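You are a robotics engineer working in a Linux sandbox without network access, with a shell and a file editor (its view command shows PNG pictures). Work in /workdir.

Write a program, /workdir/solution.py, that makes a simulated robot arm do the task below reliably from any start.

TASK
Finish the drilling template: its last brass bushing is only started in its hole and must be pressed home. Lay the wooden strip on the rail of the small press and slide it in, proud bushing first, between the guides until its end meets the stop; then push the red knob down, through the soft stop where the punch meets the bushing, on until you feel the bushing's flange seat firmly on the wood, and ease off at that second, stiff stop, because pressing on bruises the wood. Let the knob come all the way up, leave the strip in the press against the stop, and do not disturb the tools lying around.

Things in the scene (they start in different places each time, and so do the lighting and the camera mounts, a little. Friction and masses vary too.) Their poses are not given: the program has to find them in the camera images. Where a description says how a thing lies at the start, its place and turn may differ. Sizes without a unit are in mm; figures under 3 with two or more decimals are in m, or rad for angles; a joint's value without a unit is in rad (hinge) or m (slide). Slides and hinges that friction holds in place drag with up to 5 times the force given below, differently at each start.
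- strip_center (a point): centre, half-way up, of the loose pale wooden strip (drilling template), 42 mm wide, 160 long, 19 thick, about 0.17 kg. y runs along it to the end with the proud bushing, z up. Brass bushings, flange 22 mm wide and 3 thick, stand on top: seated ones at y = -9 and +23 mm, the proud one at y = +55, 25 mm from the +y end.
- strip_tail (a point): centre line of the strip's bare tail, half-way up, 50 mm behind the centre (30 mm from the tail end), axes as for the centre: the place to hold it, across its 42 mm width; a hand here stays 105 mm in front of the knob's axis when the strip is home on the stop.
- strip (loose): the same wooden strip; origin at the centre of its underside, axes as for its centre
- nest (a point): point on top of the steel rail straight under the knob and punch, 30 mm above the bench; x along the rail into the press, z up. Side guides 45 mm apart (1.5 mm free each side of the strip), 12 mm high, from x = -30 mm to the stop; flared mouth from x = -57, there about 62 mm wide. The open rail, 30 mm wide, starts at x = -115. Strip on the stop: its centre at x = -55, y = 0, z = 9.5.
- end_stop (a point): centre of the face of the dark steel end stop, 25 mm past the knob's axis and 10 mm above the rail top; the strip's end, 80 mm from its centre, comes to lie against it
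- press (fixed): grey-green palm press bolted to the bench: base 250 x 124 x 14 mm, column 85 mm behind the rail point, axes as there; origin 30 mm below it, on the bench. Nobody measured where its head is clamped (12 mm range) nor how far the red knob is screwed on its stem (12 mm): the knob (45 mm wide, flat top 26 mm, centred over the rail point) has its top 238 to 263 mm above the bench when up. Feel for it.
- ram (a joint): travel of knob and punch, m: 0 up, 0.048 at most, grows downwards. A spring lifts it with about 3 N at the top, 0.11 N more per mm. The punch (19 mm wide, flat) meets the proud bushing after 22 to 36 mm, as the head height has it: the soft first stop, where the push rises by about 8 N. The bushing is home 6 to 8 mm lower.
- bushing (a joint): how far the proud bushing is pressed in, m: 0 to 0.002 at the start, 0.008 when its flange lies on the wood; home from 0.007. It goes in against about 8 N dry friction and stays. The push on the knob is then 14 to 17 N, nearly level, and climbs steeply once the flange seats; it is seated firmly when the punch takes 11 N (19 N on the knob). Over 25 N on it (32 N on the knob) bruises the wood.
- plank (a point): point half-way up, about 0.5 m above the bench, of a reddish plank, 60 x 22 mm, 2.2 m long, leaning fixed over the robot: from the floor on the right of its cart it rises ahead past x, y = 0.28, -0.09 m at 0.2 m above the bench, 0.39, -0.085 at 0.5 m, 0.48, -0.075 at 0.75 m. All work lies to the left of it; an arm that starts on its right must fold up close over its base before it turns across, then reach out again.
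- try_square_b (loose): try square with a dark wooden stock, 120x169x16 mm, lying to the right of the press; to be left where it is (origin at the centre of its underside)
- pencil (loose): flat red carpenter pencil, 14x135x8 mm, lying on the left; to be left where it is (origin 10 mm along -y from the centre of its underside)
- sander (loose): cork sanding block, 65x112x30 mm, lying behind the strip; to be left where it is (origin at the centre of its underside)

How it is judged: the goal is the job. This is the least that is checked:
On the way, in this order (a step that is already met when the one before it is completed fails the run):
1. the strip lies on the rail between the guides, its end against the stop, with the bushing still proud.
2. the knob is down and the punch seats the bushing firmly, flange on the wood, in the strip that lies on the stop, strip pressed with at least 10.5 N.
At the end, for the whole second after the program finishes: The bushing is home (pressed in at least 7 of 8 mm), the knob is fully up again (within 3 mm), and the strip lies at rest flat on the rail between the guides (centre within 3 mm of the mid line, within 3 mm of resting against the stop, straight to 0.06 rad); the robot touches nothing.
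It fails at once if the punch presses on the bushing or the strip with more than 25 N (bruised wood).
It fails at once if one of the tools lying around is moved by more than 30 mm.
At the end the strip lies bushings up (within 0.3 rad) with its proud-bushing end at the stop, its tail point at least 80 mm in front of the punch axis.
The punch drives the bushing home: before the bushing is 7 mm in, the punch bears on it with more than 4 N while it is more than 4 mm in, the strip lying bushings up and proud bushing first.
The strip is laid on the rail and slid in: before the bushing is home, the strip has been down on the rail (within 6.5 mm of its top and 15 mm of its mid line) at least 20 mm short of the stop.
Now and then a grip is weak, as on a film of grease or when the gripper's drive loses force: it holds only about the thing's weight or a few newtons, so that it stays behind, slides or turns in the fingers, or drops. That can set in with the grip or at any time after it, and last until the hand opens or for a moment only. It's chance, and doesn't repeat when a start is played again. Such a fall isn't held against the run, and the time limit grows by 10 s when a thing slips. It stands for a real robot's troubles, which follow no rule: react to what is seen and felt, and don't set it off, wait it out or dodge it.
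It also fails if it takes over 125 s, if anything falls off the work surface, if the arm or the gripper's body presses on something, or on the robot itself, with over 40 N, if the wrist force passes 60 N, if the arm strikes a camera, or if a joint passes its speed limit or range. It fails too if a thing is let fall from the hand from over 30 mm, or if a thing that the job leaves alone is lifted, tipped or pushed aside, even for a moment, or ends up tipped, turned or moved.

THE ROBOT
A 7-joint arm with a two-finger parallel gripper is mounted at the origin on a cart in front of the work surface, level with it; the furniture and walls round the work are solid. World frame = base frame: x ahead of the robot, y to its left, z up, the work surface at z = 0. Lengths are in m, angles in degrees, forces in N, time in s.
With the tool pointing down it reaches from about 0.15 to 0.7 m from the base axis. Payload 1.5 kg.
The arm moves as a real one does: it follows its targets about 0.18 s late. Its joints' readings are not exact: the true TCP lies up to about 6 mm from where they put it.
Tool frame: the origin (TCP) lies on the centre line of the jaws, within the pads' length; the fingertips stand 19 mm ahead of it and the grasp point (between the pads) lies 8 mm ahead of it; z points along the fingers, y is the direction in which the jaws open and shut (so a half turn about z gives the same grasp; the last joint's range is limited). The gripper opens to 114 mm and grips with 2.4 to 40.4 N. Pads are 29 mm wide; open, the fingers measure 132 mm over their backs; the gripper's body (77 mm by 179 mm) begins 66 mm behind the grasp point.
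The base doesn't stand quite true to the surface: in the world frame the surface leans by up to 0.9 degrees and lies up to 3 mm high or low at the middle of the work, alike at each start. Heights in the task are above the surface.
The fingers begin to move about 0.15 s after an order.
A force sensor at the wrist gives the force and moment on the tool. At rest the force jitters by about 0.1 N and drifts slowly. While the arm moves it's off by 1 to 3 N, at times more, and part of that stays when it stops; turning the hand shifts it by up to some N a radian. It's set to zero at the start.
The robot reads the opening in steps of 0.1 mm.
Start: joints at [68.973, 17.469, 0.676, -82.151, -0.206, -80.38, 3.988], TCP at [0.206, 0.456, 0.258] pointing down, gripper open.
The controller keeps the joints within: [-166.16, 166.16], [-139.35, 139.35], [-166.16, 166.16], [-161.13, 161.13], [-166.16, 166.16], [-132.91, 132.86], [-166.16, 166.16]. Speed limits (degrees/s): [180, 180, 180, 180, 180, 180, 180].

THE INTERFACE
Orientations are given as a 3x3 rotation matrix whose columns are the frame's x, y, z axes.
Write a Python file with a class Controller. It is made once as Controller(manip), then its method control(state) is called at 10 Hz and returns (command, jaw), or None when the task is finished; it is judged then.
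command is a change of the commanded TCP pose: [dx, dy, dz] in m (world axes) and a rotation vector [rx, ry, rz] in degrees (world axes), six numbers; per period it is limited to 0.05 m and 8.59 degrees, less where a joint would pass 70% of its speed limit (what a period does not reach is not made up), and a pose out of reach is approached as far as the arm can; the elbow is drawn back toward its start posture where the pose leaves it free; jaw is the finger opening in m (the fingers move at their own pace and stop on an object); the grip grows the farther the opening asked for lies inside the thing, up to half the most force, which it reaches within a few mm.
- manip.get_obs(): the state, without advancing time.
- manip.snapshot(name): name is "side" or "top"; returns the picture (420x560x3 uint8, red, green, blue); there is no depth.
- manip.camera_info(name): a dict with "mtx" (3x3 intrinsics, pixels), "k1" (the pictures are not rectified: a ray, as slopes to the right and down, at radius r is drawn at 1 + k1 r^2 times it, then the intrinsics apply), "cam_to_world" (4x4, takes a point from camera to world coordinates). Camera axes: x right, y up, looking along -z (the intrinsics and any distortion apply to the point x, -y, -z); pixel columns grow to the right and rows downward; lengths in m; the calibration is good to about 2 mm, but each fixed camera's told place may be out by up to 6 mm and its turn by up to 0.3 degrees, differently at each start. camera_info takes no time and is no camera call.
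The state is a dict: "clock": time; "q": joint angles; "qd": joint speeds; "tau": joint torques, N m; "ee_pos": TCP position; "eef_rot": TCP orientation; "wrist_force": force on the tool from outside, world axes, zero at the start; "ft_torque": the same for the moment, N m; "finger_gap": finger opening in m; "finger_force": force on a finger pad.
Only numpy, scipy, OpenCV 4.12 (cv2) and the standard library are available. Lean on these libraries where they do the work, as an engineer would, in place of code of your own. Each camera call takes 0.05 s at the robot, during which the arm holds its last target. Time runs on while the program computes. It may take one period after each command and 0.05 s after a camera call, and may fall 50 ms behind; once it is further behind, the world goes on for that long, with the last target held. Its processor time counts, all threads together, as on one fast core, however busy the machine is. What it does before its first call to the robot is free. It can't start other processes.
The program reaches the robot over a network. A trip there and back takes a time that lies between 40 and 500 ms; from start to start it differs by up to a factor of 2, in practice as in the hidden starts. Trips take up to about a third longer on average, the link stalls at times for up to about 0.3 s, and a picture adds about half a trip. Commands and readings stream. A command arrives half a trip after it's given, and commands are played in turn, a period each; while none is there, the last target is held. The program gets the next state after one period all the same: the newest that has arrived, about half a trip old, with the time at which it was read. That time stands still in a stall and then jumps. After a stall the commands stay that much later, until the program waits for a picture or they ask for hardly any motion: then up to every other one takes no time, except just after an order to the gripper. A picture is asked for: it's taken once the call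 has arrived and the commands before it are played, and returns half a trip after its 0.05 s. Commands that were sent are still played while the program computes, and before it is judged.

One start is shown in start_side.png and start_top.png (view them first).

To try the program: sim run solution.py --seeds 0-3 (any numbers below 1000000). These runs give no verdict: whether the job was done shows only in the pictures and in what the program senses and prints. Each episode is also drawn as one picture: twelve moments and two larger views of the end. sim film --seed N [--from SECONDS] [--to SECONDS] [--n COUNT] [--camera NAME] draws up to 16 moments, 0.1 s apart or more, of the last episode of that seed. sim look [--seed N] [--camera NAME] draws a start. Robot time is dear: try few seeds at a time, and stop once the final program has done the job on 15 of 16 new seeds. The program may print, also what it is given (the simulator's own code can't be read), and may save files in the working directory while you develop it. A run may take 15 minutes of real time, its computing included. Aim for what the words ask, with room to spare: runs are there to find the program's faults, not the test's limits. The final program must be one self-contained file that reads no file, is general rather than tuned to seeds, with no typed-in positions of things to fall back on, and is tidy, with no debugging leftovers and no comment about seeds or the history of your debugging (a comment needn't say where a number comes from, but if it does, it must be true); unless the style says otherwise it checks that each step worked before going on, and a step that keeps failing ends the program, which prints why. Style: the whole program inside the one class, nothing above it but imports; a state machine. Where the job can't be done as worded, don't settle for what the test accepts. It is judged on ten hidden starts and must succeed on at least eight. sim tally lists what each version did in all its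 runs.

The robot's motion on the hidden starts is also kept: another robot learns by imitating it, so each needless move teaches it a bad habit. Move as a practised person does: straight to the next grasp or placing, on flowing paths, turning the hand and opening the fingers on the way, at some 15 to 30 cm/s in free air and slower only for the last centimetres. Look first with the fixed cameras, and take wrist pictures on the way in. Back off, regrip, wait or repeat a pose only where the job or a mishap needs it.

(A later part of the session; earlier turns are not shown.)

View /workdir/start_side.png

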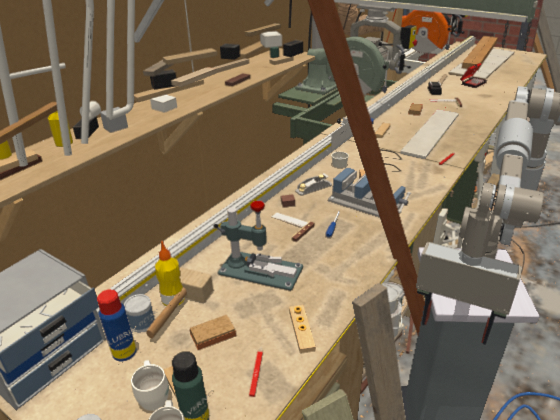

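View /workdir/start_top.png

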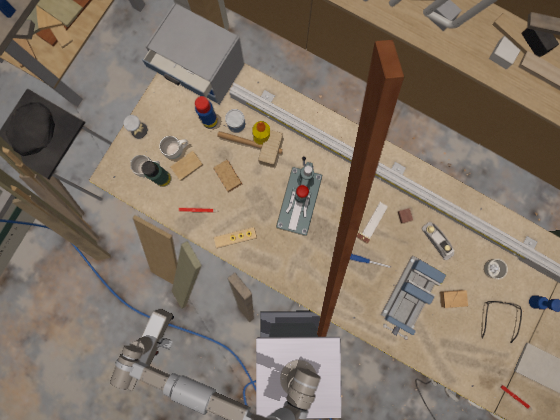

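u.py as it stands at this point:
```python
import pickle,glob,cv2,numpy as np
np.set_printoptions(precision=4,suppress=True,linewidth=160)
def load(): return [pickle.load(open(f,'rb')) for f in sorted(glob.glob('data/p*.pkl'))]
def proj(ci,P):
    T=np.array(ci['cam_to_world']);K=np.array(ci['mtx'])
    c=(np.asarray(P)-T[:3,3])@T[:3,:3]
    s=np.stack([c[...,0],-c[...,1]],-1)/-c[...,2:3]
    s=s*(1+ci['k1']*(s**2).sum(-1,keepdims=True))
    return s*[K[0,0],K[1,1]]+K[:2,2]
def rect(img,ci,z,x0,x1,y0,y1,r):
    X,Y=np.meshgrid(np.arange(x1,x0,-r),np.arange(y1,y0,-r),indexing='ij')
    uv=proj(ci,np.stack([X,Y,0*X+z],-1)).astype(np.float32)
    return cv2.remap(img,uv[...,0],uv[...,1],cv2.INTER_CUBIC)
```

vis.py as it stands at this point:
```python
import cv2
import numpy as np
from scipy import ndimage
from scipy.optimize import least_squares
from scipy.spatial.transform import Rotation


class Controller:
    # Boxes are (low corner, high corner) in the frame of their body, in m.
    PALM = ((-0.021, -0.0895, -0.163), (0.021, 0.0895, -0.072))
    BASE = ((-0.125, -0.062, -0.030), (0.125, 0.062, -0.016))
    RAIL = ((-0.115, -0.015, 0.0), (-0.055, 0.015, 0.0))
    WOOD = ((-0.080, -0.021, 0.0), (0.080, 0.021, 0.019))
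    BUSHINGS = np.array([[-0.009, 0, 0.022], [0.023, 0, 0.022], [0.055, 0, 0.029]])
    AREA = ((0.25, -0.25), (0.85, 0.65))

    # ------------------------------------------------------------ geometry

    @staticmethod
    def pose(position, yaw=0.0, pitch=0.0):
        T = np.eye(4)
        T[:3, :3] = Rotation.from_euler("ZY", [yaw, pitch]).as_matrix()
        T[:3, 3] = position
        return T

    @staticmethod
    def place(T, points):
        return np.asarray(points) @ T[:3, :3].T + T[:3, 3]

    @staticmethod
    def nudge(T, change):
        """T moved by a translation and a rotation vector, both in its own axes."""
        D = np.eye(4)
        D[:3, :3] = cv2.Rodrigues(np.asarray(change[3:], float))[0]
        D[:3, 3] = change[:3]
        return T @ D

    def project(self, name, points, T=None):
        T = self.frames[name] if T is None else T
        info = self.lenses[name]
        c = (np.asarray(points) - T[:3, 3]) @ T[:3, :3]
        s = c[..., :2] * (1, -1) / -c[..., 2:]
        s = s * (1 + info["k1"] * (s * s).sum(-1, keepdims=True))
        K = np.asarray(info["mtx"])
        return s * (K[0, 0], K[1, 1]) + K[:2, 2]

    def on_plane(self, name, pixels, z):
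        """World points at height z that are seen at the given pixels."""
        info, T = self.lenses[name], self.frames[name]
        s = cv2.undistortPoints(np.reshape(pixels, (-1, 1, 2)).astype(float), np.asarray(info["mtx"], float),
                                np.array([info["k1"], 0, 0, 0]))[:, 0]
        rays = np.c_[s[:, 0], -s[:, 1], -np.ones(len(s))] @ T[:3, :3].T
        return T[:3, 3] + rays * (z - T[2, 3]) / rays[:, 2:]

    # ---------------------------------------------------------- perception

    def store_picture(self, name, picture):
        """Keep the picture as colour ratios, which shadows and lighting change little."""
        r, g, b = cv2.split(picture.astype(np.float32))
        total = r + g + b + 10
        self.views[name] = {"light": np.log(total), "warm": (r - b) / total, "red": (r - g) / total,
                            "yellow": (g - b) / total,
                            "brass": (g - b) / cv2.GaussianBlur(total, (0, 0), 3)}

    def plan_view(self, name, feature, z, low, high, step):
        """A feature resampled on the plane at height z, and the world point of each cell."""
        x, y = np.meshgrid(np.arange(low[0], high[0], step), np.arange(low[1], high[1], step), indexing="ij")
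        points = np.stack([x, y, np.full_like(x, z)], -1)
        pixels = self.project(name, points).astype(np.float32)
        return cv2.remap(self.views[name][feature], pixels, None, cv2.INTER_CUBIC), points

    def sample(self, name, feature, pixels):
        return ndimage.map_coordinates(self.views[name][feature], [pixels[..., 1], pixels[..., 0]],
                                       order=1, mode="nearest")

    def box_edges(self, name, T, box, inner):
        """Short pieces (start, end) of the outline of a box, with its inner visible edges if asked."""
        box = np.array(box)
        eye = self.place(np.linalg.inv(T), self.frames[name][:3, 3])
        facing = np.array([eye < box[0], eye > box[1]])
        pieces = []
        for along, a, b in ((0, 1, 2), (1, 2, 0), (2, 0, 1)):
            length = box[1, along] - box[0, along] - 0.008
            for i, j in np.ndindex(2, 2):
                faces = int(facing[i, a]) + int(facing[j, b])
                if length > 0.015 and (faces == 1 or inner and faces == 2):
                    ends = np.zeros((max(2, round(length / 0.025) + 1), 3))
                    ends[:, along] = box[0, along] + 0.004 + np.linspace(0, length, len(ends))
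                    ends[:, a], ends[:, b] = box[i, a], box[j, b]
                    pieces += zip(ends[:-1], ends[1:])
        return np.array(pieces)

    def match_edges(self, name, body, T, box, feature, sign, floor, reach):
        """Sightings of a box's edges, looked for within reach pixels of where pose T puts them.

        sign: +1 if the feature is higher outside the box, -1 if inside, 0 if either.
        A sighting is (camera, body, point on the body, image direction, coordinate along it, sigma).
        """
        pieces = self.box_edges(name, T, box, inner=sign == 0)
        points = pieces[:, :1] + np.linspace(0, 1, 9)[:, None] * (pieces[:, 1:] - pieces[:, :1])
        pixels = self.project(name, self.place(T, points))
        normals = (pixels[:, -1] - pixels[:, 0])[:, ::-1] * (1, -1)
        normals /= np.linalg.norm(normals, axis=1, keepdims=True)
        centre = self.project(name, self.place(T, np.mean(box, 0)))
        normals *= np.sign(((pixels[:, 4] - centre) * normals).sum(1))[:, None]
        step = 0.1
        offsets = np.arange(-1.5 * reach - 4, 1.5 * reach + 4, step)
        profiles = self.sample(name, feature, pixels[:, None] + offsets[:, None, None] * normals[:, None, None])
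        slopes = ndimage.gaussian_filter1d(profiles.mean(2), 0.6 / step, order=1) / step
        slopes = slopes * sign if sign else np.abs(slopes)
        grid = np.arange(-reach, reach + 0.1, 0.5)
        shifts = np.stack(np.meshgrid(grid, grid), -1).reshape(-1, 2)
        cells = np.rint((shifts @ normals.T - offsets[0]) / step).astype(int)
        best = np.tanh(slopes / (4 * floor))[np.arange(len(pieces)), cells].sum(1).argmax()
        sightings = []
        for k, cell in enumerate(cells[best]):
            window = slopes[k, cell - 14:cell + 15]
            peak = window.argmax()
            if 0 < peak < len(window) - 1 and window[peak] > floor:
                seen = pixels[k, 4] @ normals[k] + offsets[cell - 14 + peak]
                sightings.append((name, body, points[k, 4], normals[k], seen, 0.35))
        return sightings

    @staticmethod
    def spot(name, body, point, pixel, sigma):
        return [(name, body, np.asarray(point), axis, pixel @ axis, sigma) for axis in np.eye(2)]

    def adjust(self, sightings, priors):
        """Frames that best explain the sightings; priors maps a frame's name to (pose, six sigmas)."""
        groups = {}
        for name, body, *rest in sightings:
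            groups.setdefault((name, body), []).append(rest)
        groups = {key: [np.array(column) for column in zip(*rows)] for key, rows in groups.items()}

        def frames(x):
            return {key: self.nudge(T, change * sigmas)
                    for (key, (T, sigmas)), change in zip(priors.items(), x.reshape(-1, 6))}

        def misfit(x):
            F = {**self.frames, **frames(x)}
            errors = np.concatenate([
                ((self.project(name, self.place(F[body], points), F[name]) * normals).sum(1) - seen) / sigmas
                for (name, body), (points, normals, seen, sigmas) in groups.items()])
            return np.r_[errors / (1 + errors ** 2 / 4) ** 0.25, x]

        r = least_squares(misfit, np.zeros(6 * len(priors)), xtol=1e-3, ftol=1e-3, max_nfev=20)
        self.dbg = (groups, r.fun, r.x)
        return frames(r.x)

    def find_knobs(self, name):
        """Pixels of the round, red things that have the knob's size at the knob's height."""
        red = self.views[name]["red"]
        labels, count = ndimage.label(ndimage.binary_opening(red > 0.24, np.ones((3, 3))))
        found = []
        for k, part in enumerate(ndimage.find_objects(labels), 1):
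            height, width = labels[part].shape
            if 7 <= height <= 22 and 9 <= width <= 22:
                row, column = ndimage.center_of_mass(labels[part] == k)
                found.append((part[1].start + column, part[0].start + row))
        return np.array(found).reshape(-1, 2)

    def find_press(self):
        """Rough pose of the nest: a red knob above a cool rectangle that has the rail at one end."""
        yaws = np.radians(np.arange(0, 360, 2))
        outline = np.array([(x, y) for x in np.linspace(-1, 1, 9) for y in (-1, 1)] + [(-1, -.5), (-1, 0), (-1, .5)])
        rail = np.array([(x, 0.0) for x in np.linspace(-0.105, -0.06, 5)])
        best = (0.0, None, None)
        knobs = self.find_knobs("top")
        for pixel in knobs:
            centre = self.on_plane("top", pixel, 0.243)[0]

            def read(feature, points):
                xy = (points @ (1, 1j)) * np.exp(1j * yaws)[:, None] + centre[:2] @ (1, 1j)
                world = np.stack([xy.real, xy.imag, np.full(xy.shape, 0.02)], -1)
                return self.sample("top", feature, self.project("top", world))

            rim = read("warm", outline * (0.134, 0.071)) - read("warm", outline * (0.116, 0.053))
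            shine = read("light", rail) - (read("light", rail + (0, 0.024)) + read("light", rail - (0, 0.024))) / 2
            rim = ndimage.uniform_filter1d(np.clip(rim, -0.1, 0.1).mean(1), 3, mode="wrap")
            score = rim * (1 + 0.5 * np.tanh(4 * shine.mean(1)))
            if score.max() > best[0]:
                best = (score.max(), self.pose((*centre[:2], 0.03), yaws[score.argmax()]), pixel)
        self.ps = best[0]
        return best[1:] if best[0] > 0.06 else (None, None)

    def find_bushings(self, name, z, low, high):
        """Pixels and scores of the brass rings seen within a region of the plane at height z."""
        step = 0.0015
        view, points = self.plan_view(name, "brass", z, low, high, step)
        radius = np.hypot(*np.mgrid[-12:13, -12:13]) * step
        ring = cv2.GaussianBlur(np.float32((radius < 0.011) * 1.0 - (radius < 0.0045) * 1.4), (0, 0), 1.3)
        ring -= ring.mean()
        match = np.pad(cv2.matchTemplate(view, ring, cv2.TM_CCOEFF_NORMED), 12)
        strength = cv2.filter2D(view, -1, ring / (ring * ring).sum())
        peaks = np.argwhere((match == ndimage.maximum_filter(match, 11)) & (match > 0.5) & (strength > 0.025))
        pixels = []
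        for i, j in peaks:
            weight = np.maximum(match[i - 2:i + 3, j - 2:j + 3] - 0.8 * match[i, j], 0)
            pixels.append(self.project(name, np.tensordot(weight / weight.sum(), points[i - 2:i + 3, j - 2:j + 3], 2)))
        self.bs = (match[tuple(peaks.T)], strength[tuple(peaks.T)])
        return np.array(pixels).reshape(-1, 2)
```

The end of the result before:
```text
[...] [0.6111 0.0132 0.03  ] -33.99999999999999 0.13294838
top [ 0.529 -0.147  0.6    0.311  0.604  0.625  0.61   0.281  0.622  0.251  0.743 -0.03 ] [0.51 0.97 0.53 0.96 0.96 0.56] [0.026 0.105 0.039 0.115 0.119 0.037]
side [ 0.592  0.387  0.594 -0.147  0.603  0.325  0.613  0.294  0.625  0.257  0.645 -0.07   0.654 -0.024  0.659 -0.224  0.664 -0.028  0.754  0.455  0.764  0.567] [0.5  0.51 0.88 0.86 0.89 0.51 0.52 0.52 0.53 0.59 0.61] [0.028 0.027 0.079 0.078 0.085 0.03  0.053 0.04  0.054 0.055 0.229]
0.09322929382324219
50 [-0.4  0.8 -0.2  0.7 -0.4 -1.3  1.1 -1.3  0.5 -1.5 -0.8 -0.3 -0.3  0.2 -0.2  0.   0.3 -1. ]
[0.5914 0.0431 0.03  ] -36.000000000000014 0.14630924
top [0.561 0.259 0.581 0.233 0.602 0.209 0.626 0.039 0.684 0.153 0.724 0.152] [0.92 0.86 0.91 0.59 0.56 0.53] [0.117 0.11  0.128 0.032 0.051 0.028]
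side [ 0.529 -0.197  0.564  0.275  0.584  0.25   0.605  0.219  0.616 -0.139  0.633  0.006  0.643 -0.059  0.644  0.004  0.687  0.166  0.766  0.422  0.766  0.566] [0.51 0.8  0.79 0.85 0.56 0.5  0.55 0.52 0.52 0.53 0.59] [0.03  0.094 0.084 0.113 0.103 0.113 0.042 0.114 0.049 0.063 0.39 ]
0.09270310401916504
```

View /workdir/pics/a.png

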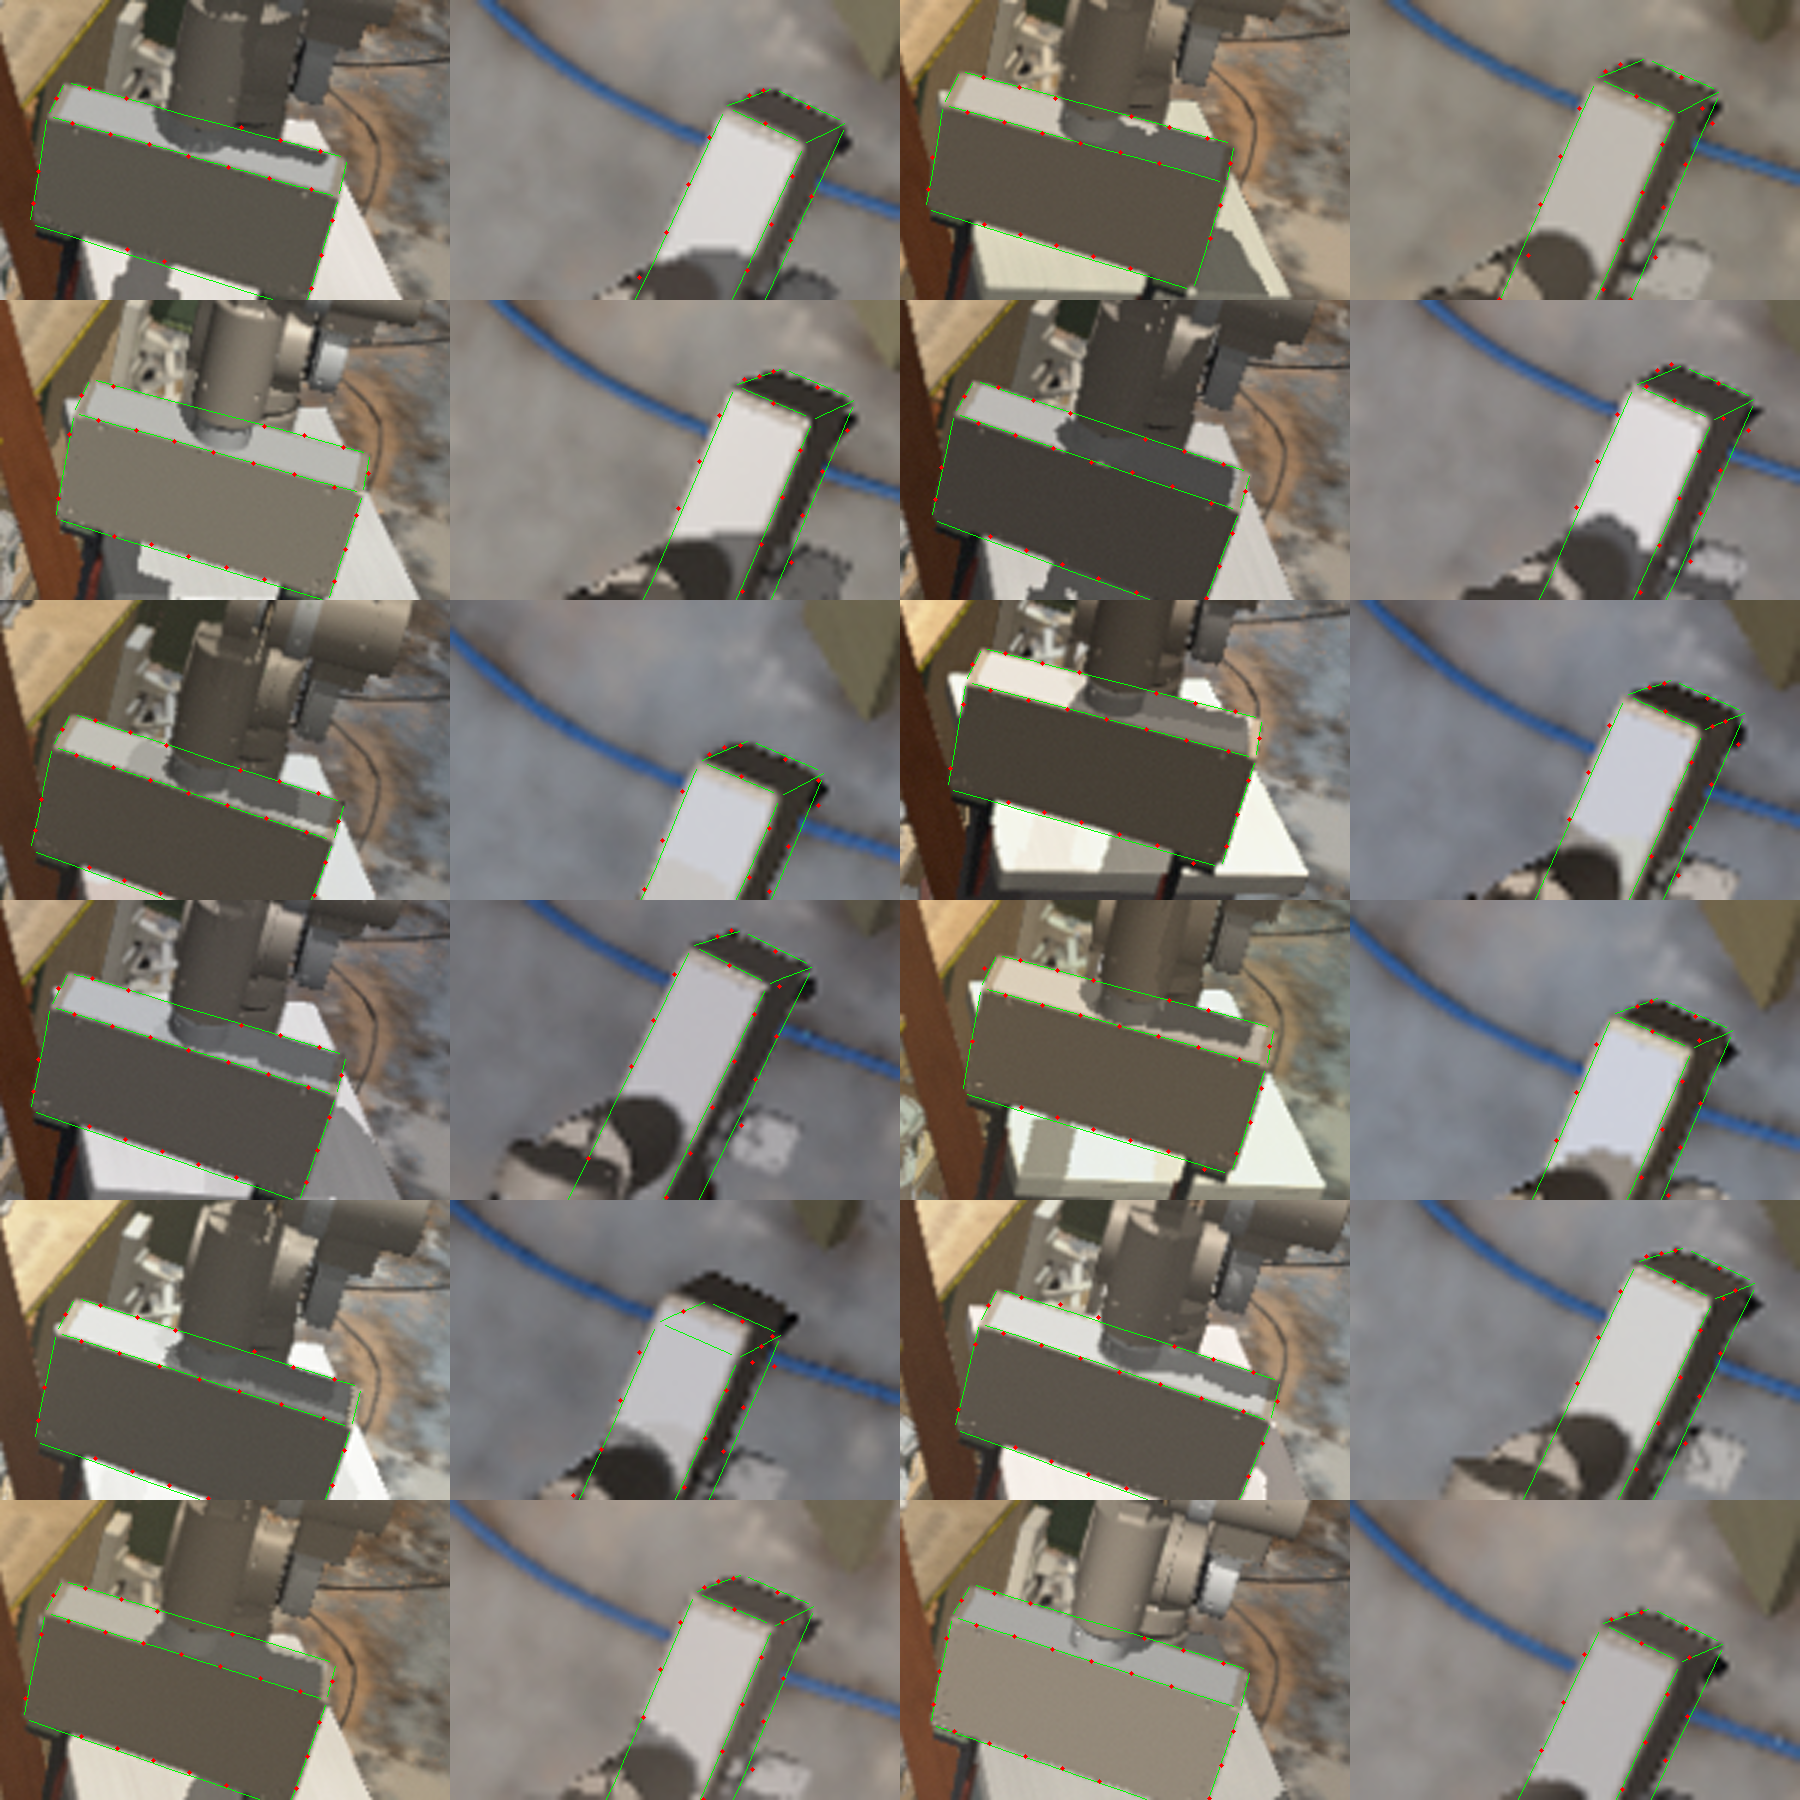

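```bash
cd /workdir; python3 - <<'E'
s=open('vis.py').read()
s=s.replace('''        self.views[name] = {"light": np.log(total), "warm": (r - b) / total, "red": (r - g) / total,
                            "yellow": (g - b) / total,
                            "brass": (g - b) / cv2.GaussianBlur(total, (0, 0), 3)}''','''        around = cv2.GaussianBlur(total, (0, 0), 3)
        self.views[name] = {"light": total / total.mean(), "warm": (r - b) / total, "red": (r - g) / total,
                            "yellow": (g - b) / total, "brass": (g - b) / around}''')
s=s.replace("np.tanh(slopes / (4 * floor))","np.tanh(slopes / (8 * floor))")
a=s.index("    def find_press");b=s.index("    def find_bushings")
s=s[:a]+'''    def find_press(self):
        """Rough pose of the nest: a red knob above a grey-green rectangle whose rail faces the robot."""
        outline = np.array([x + 1j * y for x in np.linspace(-1, 1, 9) for y in (-1, 1)] + [-1 - .5j, -1, -1 + .5j])
        best, found = 0.06, None
        for pixel in self.find_knobs("top"):
            centre = self.on_plane("top", pixel, 0.24)[0, :2] @ (1, 1j)
            yaws = np.angle(centre) + np.radians(np.arange(-90, 90, 1.0))
            rims = []
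            for margin in (0.008, -0.008):
                rim = outline.real * (0.125 + margin) + 1j * outline.imag * (0.062 + margin)
                xy = centre + rim * np.exp(1j * yaws)[:, None]
                points = np.stack([xy.real, xy.imag, np.full(xy.shape, 0.014)], -1)
                rims.append(self.sample("top", "warm", self.project("top", points)))
            score = ndimage.gaussian_filter1d(np.clip(rims[0] - rims[1], -0.1, 0.1).mean(1), 2)
            if score.max() > best:
                best, found = score.max(), self.pose((centre.real, centre.imag, 0.03), yaws[score.argmax()])
        self.ps = best
        return found

    def sight_press(self, T, reach):
        sightings = []
        for name in self.views:
            sightings += self.match_edges(name, "press", T, self.BASE, "warm", 1, 0.015, reach)
            sightings += self.match_edges(name, "press", T, self.RAIL, "light", -1, 0.04, 1) if reach < 2 and name == "top" else []
        return sightings

'''+s[b:]
s=s.replace("(match > 0.5) & (strength > 0.025)","(match > 0.66) & (strength > 0.04)")
s+='''
    def find_strip(self):
        """Rough pose of the strip wherever it lies: three rings in a row on a yellowish rectangle."""
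        rings = self.on_plane("top", self.find_bushings("top", 0.03, *self.AREA), 0.03)
        body = np.array([(x, y, 0.019) for x in np.linspace(-0.072, -0.03, 5) for y in (-0.012, 0, 0.012)])
        best, found = -np.inf, None
        for first, last in ((a, b) for a in rings for b in rings):
            along = last - first
            if abs(np.linalg.norm(along) - 0.064) < 0.008 and \\
                    np.linalg.norm(rings - (first + last) / 2, axis=1).min() < 0.006:
                T = self.pose((first + last) / 2 - along * 23 / 64 - (0, 0, 0.03), np.arctan2(along[1], along[0]))
                pixels = self.project("top", self.place(T, body))
                score = np.median(self.sample("top", "yellow", pixels))
                if score > best:
                    best, found = score, T
        return found

    def sight_strip(self, T, reach):
        """Sightings of the bushings and edges of a strip that lies within about reach (m) of pose T."""
        sightings = []
        expected = self.place(T, self.BUSHINGS)
        for name in self.views:
            rings = self.find_bushings(name, expected[1, 2], expected[1] - 0.075, expected[1] + 0.075)
            for point, world in zip(self.BUSHINGS, expected):
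                if len(rings):
                    miss = np.linalg.norm(self.on_plane(name, rings, world[2]) - world, axis=1)
                    if miss.min() < reach:
                        sightings += self.spot(name, "strip", point, rings[miss.argmin()], 0.25)
            if reach < 0.006:
                sightings += self.match_edges(name, "strip", T, self.WOOD, "yellow", -1, 0.005, 0.5)
        return sightings
'''
open('vis.py','w').write(s)
E
cat > z.py <<'E'
from u import *
import vis,time,collections
from scipy.spatial.transform import Rotation as Ro
D=load();o=[];res=collections.defaultdict(list);X=[]
for d in D:
    c=vis.Controller();c.views={};c.lenses={n:d[n+'_i'] for n in ('top','side')};c.frames={n:np.array(c.lenses[n]['cam_to_world']) for n in c.lenses}
    t=time.time()
    for n in c.lenses:c.store_picture(n,d[n])
    H=np.eye(4);H[:3,:3]=d['st']['eef_rot'];H[:3,3]=d['st']['ee_pos']
    S=[]
    for n,r in (('top',6),('side',9)):S+=c.match_edges(n,'hand',H,c.PALM,'light',0,0.04,r)
    pri={n:(c.frames[n],np.r_[[.004]*3,[.003]*3]) for n in c.lenses};pri['hand']=(H,np.r_[[.001]*3,[.005]*3])
    c.frames.update(c.adjust(S,pri))
    P=c.find_press();T=c.find_strip()
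    pri['press']=(P,np.r_[.02,.02,.01,.01,.01,.1]);pri['strip']=(T,np.r_[.02,.02,.01,.01,.01,.1])
    c.frames.update(c.adjust(S+c.sight_press(P,6)+c.sight_strip(T,.016),pri))
    A=S+c.sight_press(c.frames['press'],1)+c.sight_strip(c.frames['strip'],.005)
    c.frames.update(c.adjust(A,pri))
    kn={n:c.find_knobs(n) for n in c.lenses}
    K=c.place(c.frames['press'],[0,0,.21]);K0=np.eye(4);K0[:3,3]=K
    Sk=[]
    for n in kn: Sk+=c.spot(n,'knob',[0,0,0],kn[n][np.linalg.norm(kn[n]-c.project(n,K),axis=1).argmin()],.3)
    g,f,x=c.dbg;i=0
    kk=c.adjust(Sk,{'knob':(K0,np.r_[[.03]*3,[.01]*3])})['knob'][:3,3]
    P,T=c.frames['press'],c.frames['strip']
    print(len(A),P[:3,3],P[:2,2],T[:3,3],T[:2,2],kk-P[:3,3],round(time.time()-t,2))
    X.append(x)
    for k,(pts,nn,se,sg) in g.items():
        for p,n_,e in zip(pts,nn,f[i:i+len(pts)]):res[k+(tuple(p.round(3)),tuple(n_) if abs(n_).max()==1 else ())].append(e*.35)
        i+=len(pts)
print(np.mean(X,0).reshape(-1,6).round(2));print(np.std(X,0).reshape(-1,6).round(2))
for k in sorted(res):
    if len(res[k])>5:print(k[0],k[1],np.array(k[2]),np.array(k[3]),len(res[k]),round(np.mean(res[k]),2),round(np.std(res[k]),2))
E
python3 z.py
```

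```text
148 [0.631  0.0893 0.0158] [-0.0091 -0.0389] [ 0.5823  0.3255 -0.015 ] [-0.0032 -0.0028] [0.0001 0.0033 0.209 ] 0.22
148 [0.6695 0.0477 0.0178] [ 0.0129 -0.013 ] [ 0.6354  0.2057 -0.0139] [0.0026 0.0082] [-0.0003  0.0024  0.2206] 0.2
147 [ 0.5933 -0.0016  0.0193] [ 0.006  -0.0263] [ 0.6128  0.2772 -0.0128] [ 0.0057 -0.0058] [-0.001   0.0025  0.2099] 0.18
147 [0.5659 0.0085 0.0254] [0.0013 0.0008] [ 0.6183  0.297  -0.0098] [ 0.0041 -0.0012] [-0.0018  0.0022  0.2123] 0.19
147 [0.6431 0.0198 0.0163] [-0.013  -0.0377] [ 0.6561  0.2488 -0.0156] [ 0.0089 -0.0035] [-0.0005  0.0038  0.2215] 0.18
146 [0.6017 0.0655 0.0172] [ 0.0018 -0.0342] [ 0.61    0.2995 -0.0143] [-0.0002 -0.0043] [-0.0007  0.0031  0.2179] 0.17
146 [ 0.6347 -0.0108  0.0209] [ 0.0082 -0.0237] [ 0.5614  0.2256 -0.0115] [-0.0009  0.0039] [-0.0015  0.0028  0.221 ] 0.18
146 [0.6149 0.0935 0.0187] [ 0.0044 -0.0169] [ 0.6055  0.3407 -0.0143] [ 0.0002 -0.0003] [-0.0005  0.0019  0.2093] 0.17
139 [0.6589 0.1264 0.0096] [-0.0097 -0.0283] [0.6355 0.3136 0.0053] [-0.0028  0.0072] [-0.0022  0.0026  0.2113] 0.19
143 [0.6943 0.0112 0.0168] [ 0.0191 -0.0199] [ 0.6075  0.2288 -0.0154] [ 0.0043 -0.0026] [0.0002 0.0024 0.2211] 0.18
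151 [0.6158 0.0079 0.0183] [ 0.0024 -0.024 ] [ 0.6074  0.3023 -0.0134] [0.0067 0.0004] [-0.001   0.0027  0.2233] 0.18
152 [0.5969 0.0374 0.0163] [-0.0004 -0.0277] [ 0.5708  0.2513 -0.0151] [ 0.0083 -0.0018] [0.0002 0.003  0.2057] 0.19
[[ 0.01  0.11  1.47  0.3  -0.82 -0.5 ]
 [-0.19 -0.39  1.4  -1.01  0.07 -0.09]
 [-0.31  0.12  0.22  0.21 -0.54 -0.56]
 [ 0.27 -0.17 -1.23  2.02  1.46 -0.02]
 [ 0.08  0.15 -1.21 -0.3   0.16 -0.13]]
[[0.45 0.75 0.62 0.51 0.46 1.04]
 [0.55 0.58 0.76 0.72 1.01 0.25]
 [0.22 0.14 0.14 0.31 0.45 0.49]
 [0.05 0.08 0.35 1.1  0.62 0.07]
 [0.11 0.11 0.55 0.31 0.46 0.08]]
side hand [-0.021 -0.073 -0.163] [] 10 0.08 0.25
side hand [-0.021 -0.049 -0.163] [] 11 0.03 0.17
side hand [-0.021 -0.024 -0.163] [] 11 0.34 0.31
side hand [-0.021  0.024 -0.163] [] 9 0.24 0.44
side hand [-0.021  0.049 -0.163] [] 11 0.29 0.14
side hand [-0.021  0.073 -0.163] [] 12 0.2 0.2
side hand [ 0.    -0.09  -0.163] [] 9 -0.23 0.2
side hand [ 0.     0.09  -0.163] [] 11 -0.5 0.32
side hand [ 0.021 -0.09  -0.145] [] 12 -0.35 0.17
side hand [ 0.021 -0.09  -0.118] [] 12 -0.35 0.19
side hand [ 0.021 -0.09  -0.09 ] [] 12 -0.05 0.32
side hand [ 0.021 -0.073 -0.163] [] 10 0.11 0.16
side hand [ 0.021 -0.073 -0.072] [] 9 -0.75 0.46
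side hand [ 0.021 -0.049 -0.163] [] 12 -0.08 0.16
side hand [ 0.021 -0.049 -0.072] [] 10 0.6 0.12
side hand [ 0.021 -0.024 -0.163] [] 12 -0.03 0.2
side hand [ 0.021 -0.024 -0.072] [] 12 0.63 0.1
side hand [ 0.021  0.    -0.163] [] 12 0.34 0.26
side hand [ 0.021  0.    -0.072] [] 12 0.63 0.11
side hand [ 0.021  0.024 -0.163] [] 12 0.17 0.1
side hand [ 0.021  0.024 -0.072] [] 12 0.6 0.12
side hand [ 0.021  0.049 -0.163] [] 12 0.15 0.11
side hand [ 0.021  0.049 -0.072] [] 12 0.52 0.23
side hand [ 0.021  0.073 -0.163] [] 12 0.21 0.1
side hand [ 0.021  0.09  -0.118] [] 6 -0.51 0.15
side hand [ 0.021  0.09  -0.09 ] [] 12 -0.38 0.27
side press [-0.125 -0.046 -0.03 ] [] 12 0.4 0.2
side press [-0.125 -0.023 -0.03 ] [] 12 0.28 0.19
side press [-0.125  0.    -0.03 ] [] 12 0.19 0.21
side press [-0.125  0.023 -0.03 ] [] 12 0.09 0.21
side press [-0.125  0.046 -0.03 ] [] 12 -0.05 0.23
side press [-0.109 -0.062 -0.016] [] 10 0.78 0.29
side press [-0.109  0.062 -0.03 ] [] 12 -0.01 0.2
side press [-0.085 -0.062 -0.016] [] 6 0.71 0.24
side press [-0.085  0.062 -0.03 ] [] 12 0.05 0.17
side press [-0.06  -0.062 -0.016] [] 7 0.74 0.24
side press [-0.06   0.062 -0.03 ] [] 12 0.1 0.18
side press [-0.036 -0.062 -0.016] [] 12 -0.46 0.25
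side press [-0.036  0.062 -0.03 ] [] 12 0.21 0.15
side press [-0.012 -0.062 -0.016] [] 12 0.04 0.21
side press [-0.012  0.062 -0.03 ] [] 11 0.17 0.12
side press [ 0.012 -0.062 -0.016] [] 12 0.05 0.25
side press [ 0.012  0.062 -0.03 ] [] 12 0.17 0.15
side press [ 0.036 -0.062 -0.016] [] 12 0.29 0.22
side press [ 0.036  0.062 -0.03 ] [] 12 0.25 0.08
side press [ 0.06  -0.062 -0.016] [] 8 0.68 0.16
side press [ 0.06   0.062 -0.03 ] [] 12 0.27 0.12
side press [ 0.085 -0.062 -0.016] [] 9 0.68 0.12
side press [ 0.085  0.062 -0.03 ] [] 12 0.33 0.13
side press [ 0.109 -0.062 -0.016] [] 8 0.54 0.11
side press [ 0.109  0.062 -0.03 ] [] 12 0.39 0.12
side press [ 0.125 -0.023 -0.016] [] 11 -0.11 0.53
side press [ 0.125  0.    -0.016] [] 10 0.48 0.17
side press [ 0.125  0.023 -0.016] [] 9 0.63 0.1
side press [ 0.125  0.046 -0.016] [] 9 0.7 0.09
side strip [-0.08  0.    0.  ] [] 11 0.07 0.15
side strip [-0.063 -0.021  0.019] [] 10 0.14 0.2
side strip [-0.063  0.021  0.   ] [] 7 0.21 0.18
side strip [-0.038 -0.021  0.019] [] 10 0.1 0.27
side strip [-0.038  0.021  0.   ] [] 7 0.25 0.2
side strip [-0.013 -0.021  0.019] [] 9 0.11 0.28
side strip [-0.013  0.021  0.   ] [] 7 0.26 0.26
side strip [-0.009  0.     0.022] [0. 1.] 12 -0.19 0.14
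side strip [-0.009  0.     0.022] [1. 0.] 12 0.11 0.24
side strip [ 0.013 -0.021  0.019] [] 8 0.06 0.2
side strip [0.013 0.021 0.   ] [] 7 0.22 0.3
side strip [0.023 0.    0.022] [0. 1.] 11 0.03 0.07
side strip [0.023 0.    0.022] [1. 0.] 11 0.13 0.14
side strip [ 0.038 -0.021  0.019] [] 8 -0.01 0.2
side strip [0.038 0.021 0.   ] [] 6 0.34 0.12
side strip [0.055 0.    0.029] [0. 1.] 11 0.14 0.14
side strip [0.055 0.    0.029] [1. 0.] 11 0.12 0.15
side strip [ 0.063 -0.021  0.019] [] 7 0.12 0.34
side strip [0.063 0.021 0.   ] [] 6 0.32 0.14
side strip [0.08  0.    0.019] [] 11 0.53 0.44
top hand [-0.021 -0.09  -0.145] [] 11 0.37 0.49
top hand [-0.021 -0.09  -0.118] [] 7 0.26 0.65
top hand [-0.021 -0.09  -0.09 ] [] 10 -0.05 0.48
top hand [-0.021 -0.073 -0.163] [] 10 -0.4 0.28
top hand [-0.021 -0.073 -0.072] [] 12 0.31 0.14
top hand [-0.021 -0.049 -0.163] [] 12 -0.04 0.14
top hand [-0.021 -0.049 -0.072] [] 11 -0.59 0.23
top hand [-0.021 -0.024 -0.163] [] 12 -0.14 0.12
top hand [-0.021 -0.024 -0.072] [] 9 -0.03 0.42
top hand [-0.021  0.    -0.163] [] 12 -0.44 0.09
top hand [-0.021  0.    -0.072] [] 9 -0.56 0.47
top hand [-0.021  0.024 -0.163] [] 12 -0.26 0.11
top hand [-0.021  0.024 -0.072] [] 12 0.41 0.11
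top hand [-0.021  0.049 -0.163] [] 12 -0.26 0.12
top hand [-0.021  0.049 -0.072] [] 12 0.26 0.15
top hand [-0.021  0.073 -0.163] [] 12 -0.16 0.11
top hand [-0.021  0.09  -0.145] [] 6 0.25 0.3
top hand [ 0.     0.09  -0.163] [] 11 -0.04 0.18
top hand [ 0.     0.09  -0.072] [] 12 0.21 0.15
top hand [ 0.021 -0.073 -0.163] [] 7 -0.25 0.48
top hand [ 0.021 -0.024 -0.163] [] 6 0.02 0.39
top hand [ 0.021  0.024 -0.163] [] 12 -0.09 0.21
top hand [ 0.021  0.049 -0.163] [] 12 -0.18 0.12
top hand [ 0.021  0.073 -0.163] [] 12 -0.27 0.11
top hand [ 0.021  0.09  -0.145] [] 6 -0.22 0.4
top hand [ 0.021  0.09  -0.118] [] 12 -0.29 0.29
top hand [ 0.021  0.09  -0.09 ] [] 10 -0.21 0.28
top press [-0.125 -0.046 -0.03 ] [] 12 0.12 0.1
top press [-0.125 -0.023 -0.03 ] [] 12 0.11 0.12
top press [-0.125  0.    -0.03 ] [] 12 0.07 0.12
top press [-0.125  0.023 -0.03 ] [] 12 0.05 0.12
top press [-0.125  0.046 -0.03 ] [] 12 0.03 0.16
top press [-0.115  0.     0.   ] [] 12 -0.75 0.1
top press [-0.109 -0.062 -0.016] [] 10 0.05 0.07
top press [-0.109  0.062 -0.016] [] 12 0.18 0.11
top press [-0.098 -0.015  0.   ] [] 12 0.29 0.14
top press [-0.098  0.015  0.   ] [] 12 -0.08 0.17
top press [-0.085 -0.062 -0.016] [] 10 0.09 0.07
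top press [-0.085  0.062 -0.016] [] 12 0.19 0.07
top press [-0.072 -0.015  0.   ] [] 12 0.3 0.14
top press [-0.072  0.015  0.   ] [] 12 -0.07 0.15
top press [-0.06  -0.062 -0.016] [] 10 0.07 0.07
top press [-0.06   0.062 -0.016] [] 12 0.17 0.07
top press [-0.036 -0.062 -0.016] [] 10 0.08 0.05
top press [-0.036  0.062 -0.016] [] 12 0.17 0.05
top press [-0.012 -0.062 -0.016] [] 10 0.1 0.05
top press [-0.012  0.062 -0.016] [] 12 0.14 0.05
top press [ 0.012 -0.062 -0.016] [] 10 0.12 0.06
top press [ 0.012  0.062 -0.016] [] 12 0.12 0.05
top press [ 0.036 -0.062 -0.016] [] 10 0.11 0.06
top press [ 0.036  0.062 -0.016] [] 12 0.15 0.06
top press [ 0.06  -0.062 -0.016] [] 10 0.15 0.06
top press [ 0.06   0.062 -0.016] [] 12 0.11 0.05
top press [ 0.085 -0.062 -0.016] [] 10 0.18 0.08
top press [ 0.085  0.062 -0.016] [] 12 0.1 0.06
top press [ 0.109 -0.062 -0.016] [] 10 0.19 0.08
top press [ 0.109  0.062 -0.016] [] 12 0.07 0.07
top press [ 0.125 -0.046 -0.016] [] 12 -0.03 0.19
top press [ 0.125 -0.023 -0.016] [] 12 -0.05 0.19
top press [ 0.125  0.023 -0.016] [] 9 0.06 0.13
top press [ 0.125  0.046 -0.016] [] 12 0.07 0.21
top strip [-0.08   0.     0.019] [] 12 -0.27 0.14
top strip [-0.063 -0.021  0.   ] [] 12 -0.03 0.08
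top strip [-0.063  0.021  0.019] [] 12 -0.06 0.15
top strip [-0.038 -0.021  0.   ] [] 12 -0.04 0.11
top strip [-0.038  0.021  0.019] [] 12 -0.04 0.17
top strip [-0.013 -0.021  0.   ] [] 12 -0.06 0.07
top strip [-0.013  0.021  0.019] [] 7 0.12 0.16
top strip [-0.009  0.     0.022] [0. 1.] 12 -0.05 0.13
top strip [-0.009  0.     0.022] [1. 0.] 12 0.15 0.08
top strip [ 0.013 -0.021  0.   ] [] 12 -0.08 0.08
top strip [0.013 0.021 0.019] [] 9 0.03 0.09
top strip [0.023 0.    0.022] [0. 1.] 12 -0.04 0.1
top strip [0.023 0.    0.022] [1. 0.] 12 0.01 0.04
top strip [ 0.038 -0.021  0.   ] [] 12 -0.05 0.1
top strip [0.038 0.021 0.019] [] 9 -0.03 0.07
top strip [0.055 0.    0.029] [0. 1.] 12 0.04 0.14
top strip [0.055 0.    0.029] [1. 0.] 12 -0.11 0.06
top strip [ 0.063 -0.021  0.   ] [] 12 -0.03 0.15
top strip [0.08 0.   0.  ] [] 7 -0.34 0.18
```

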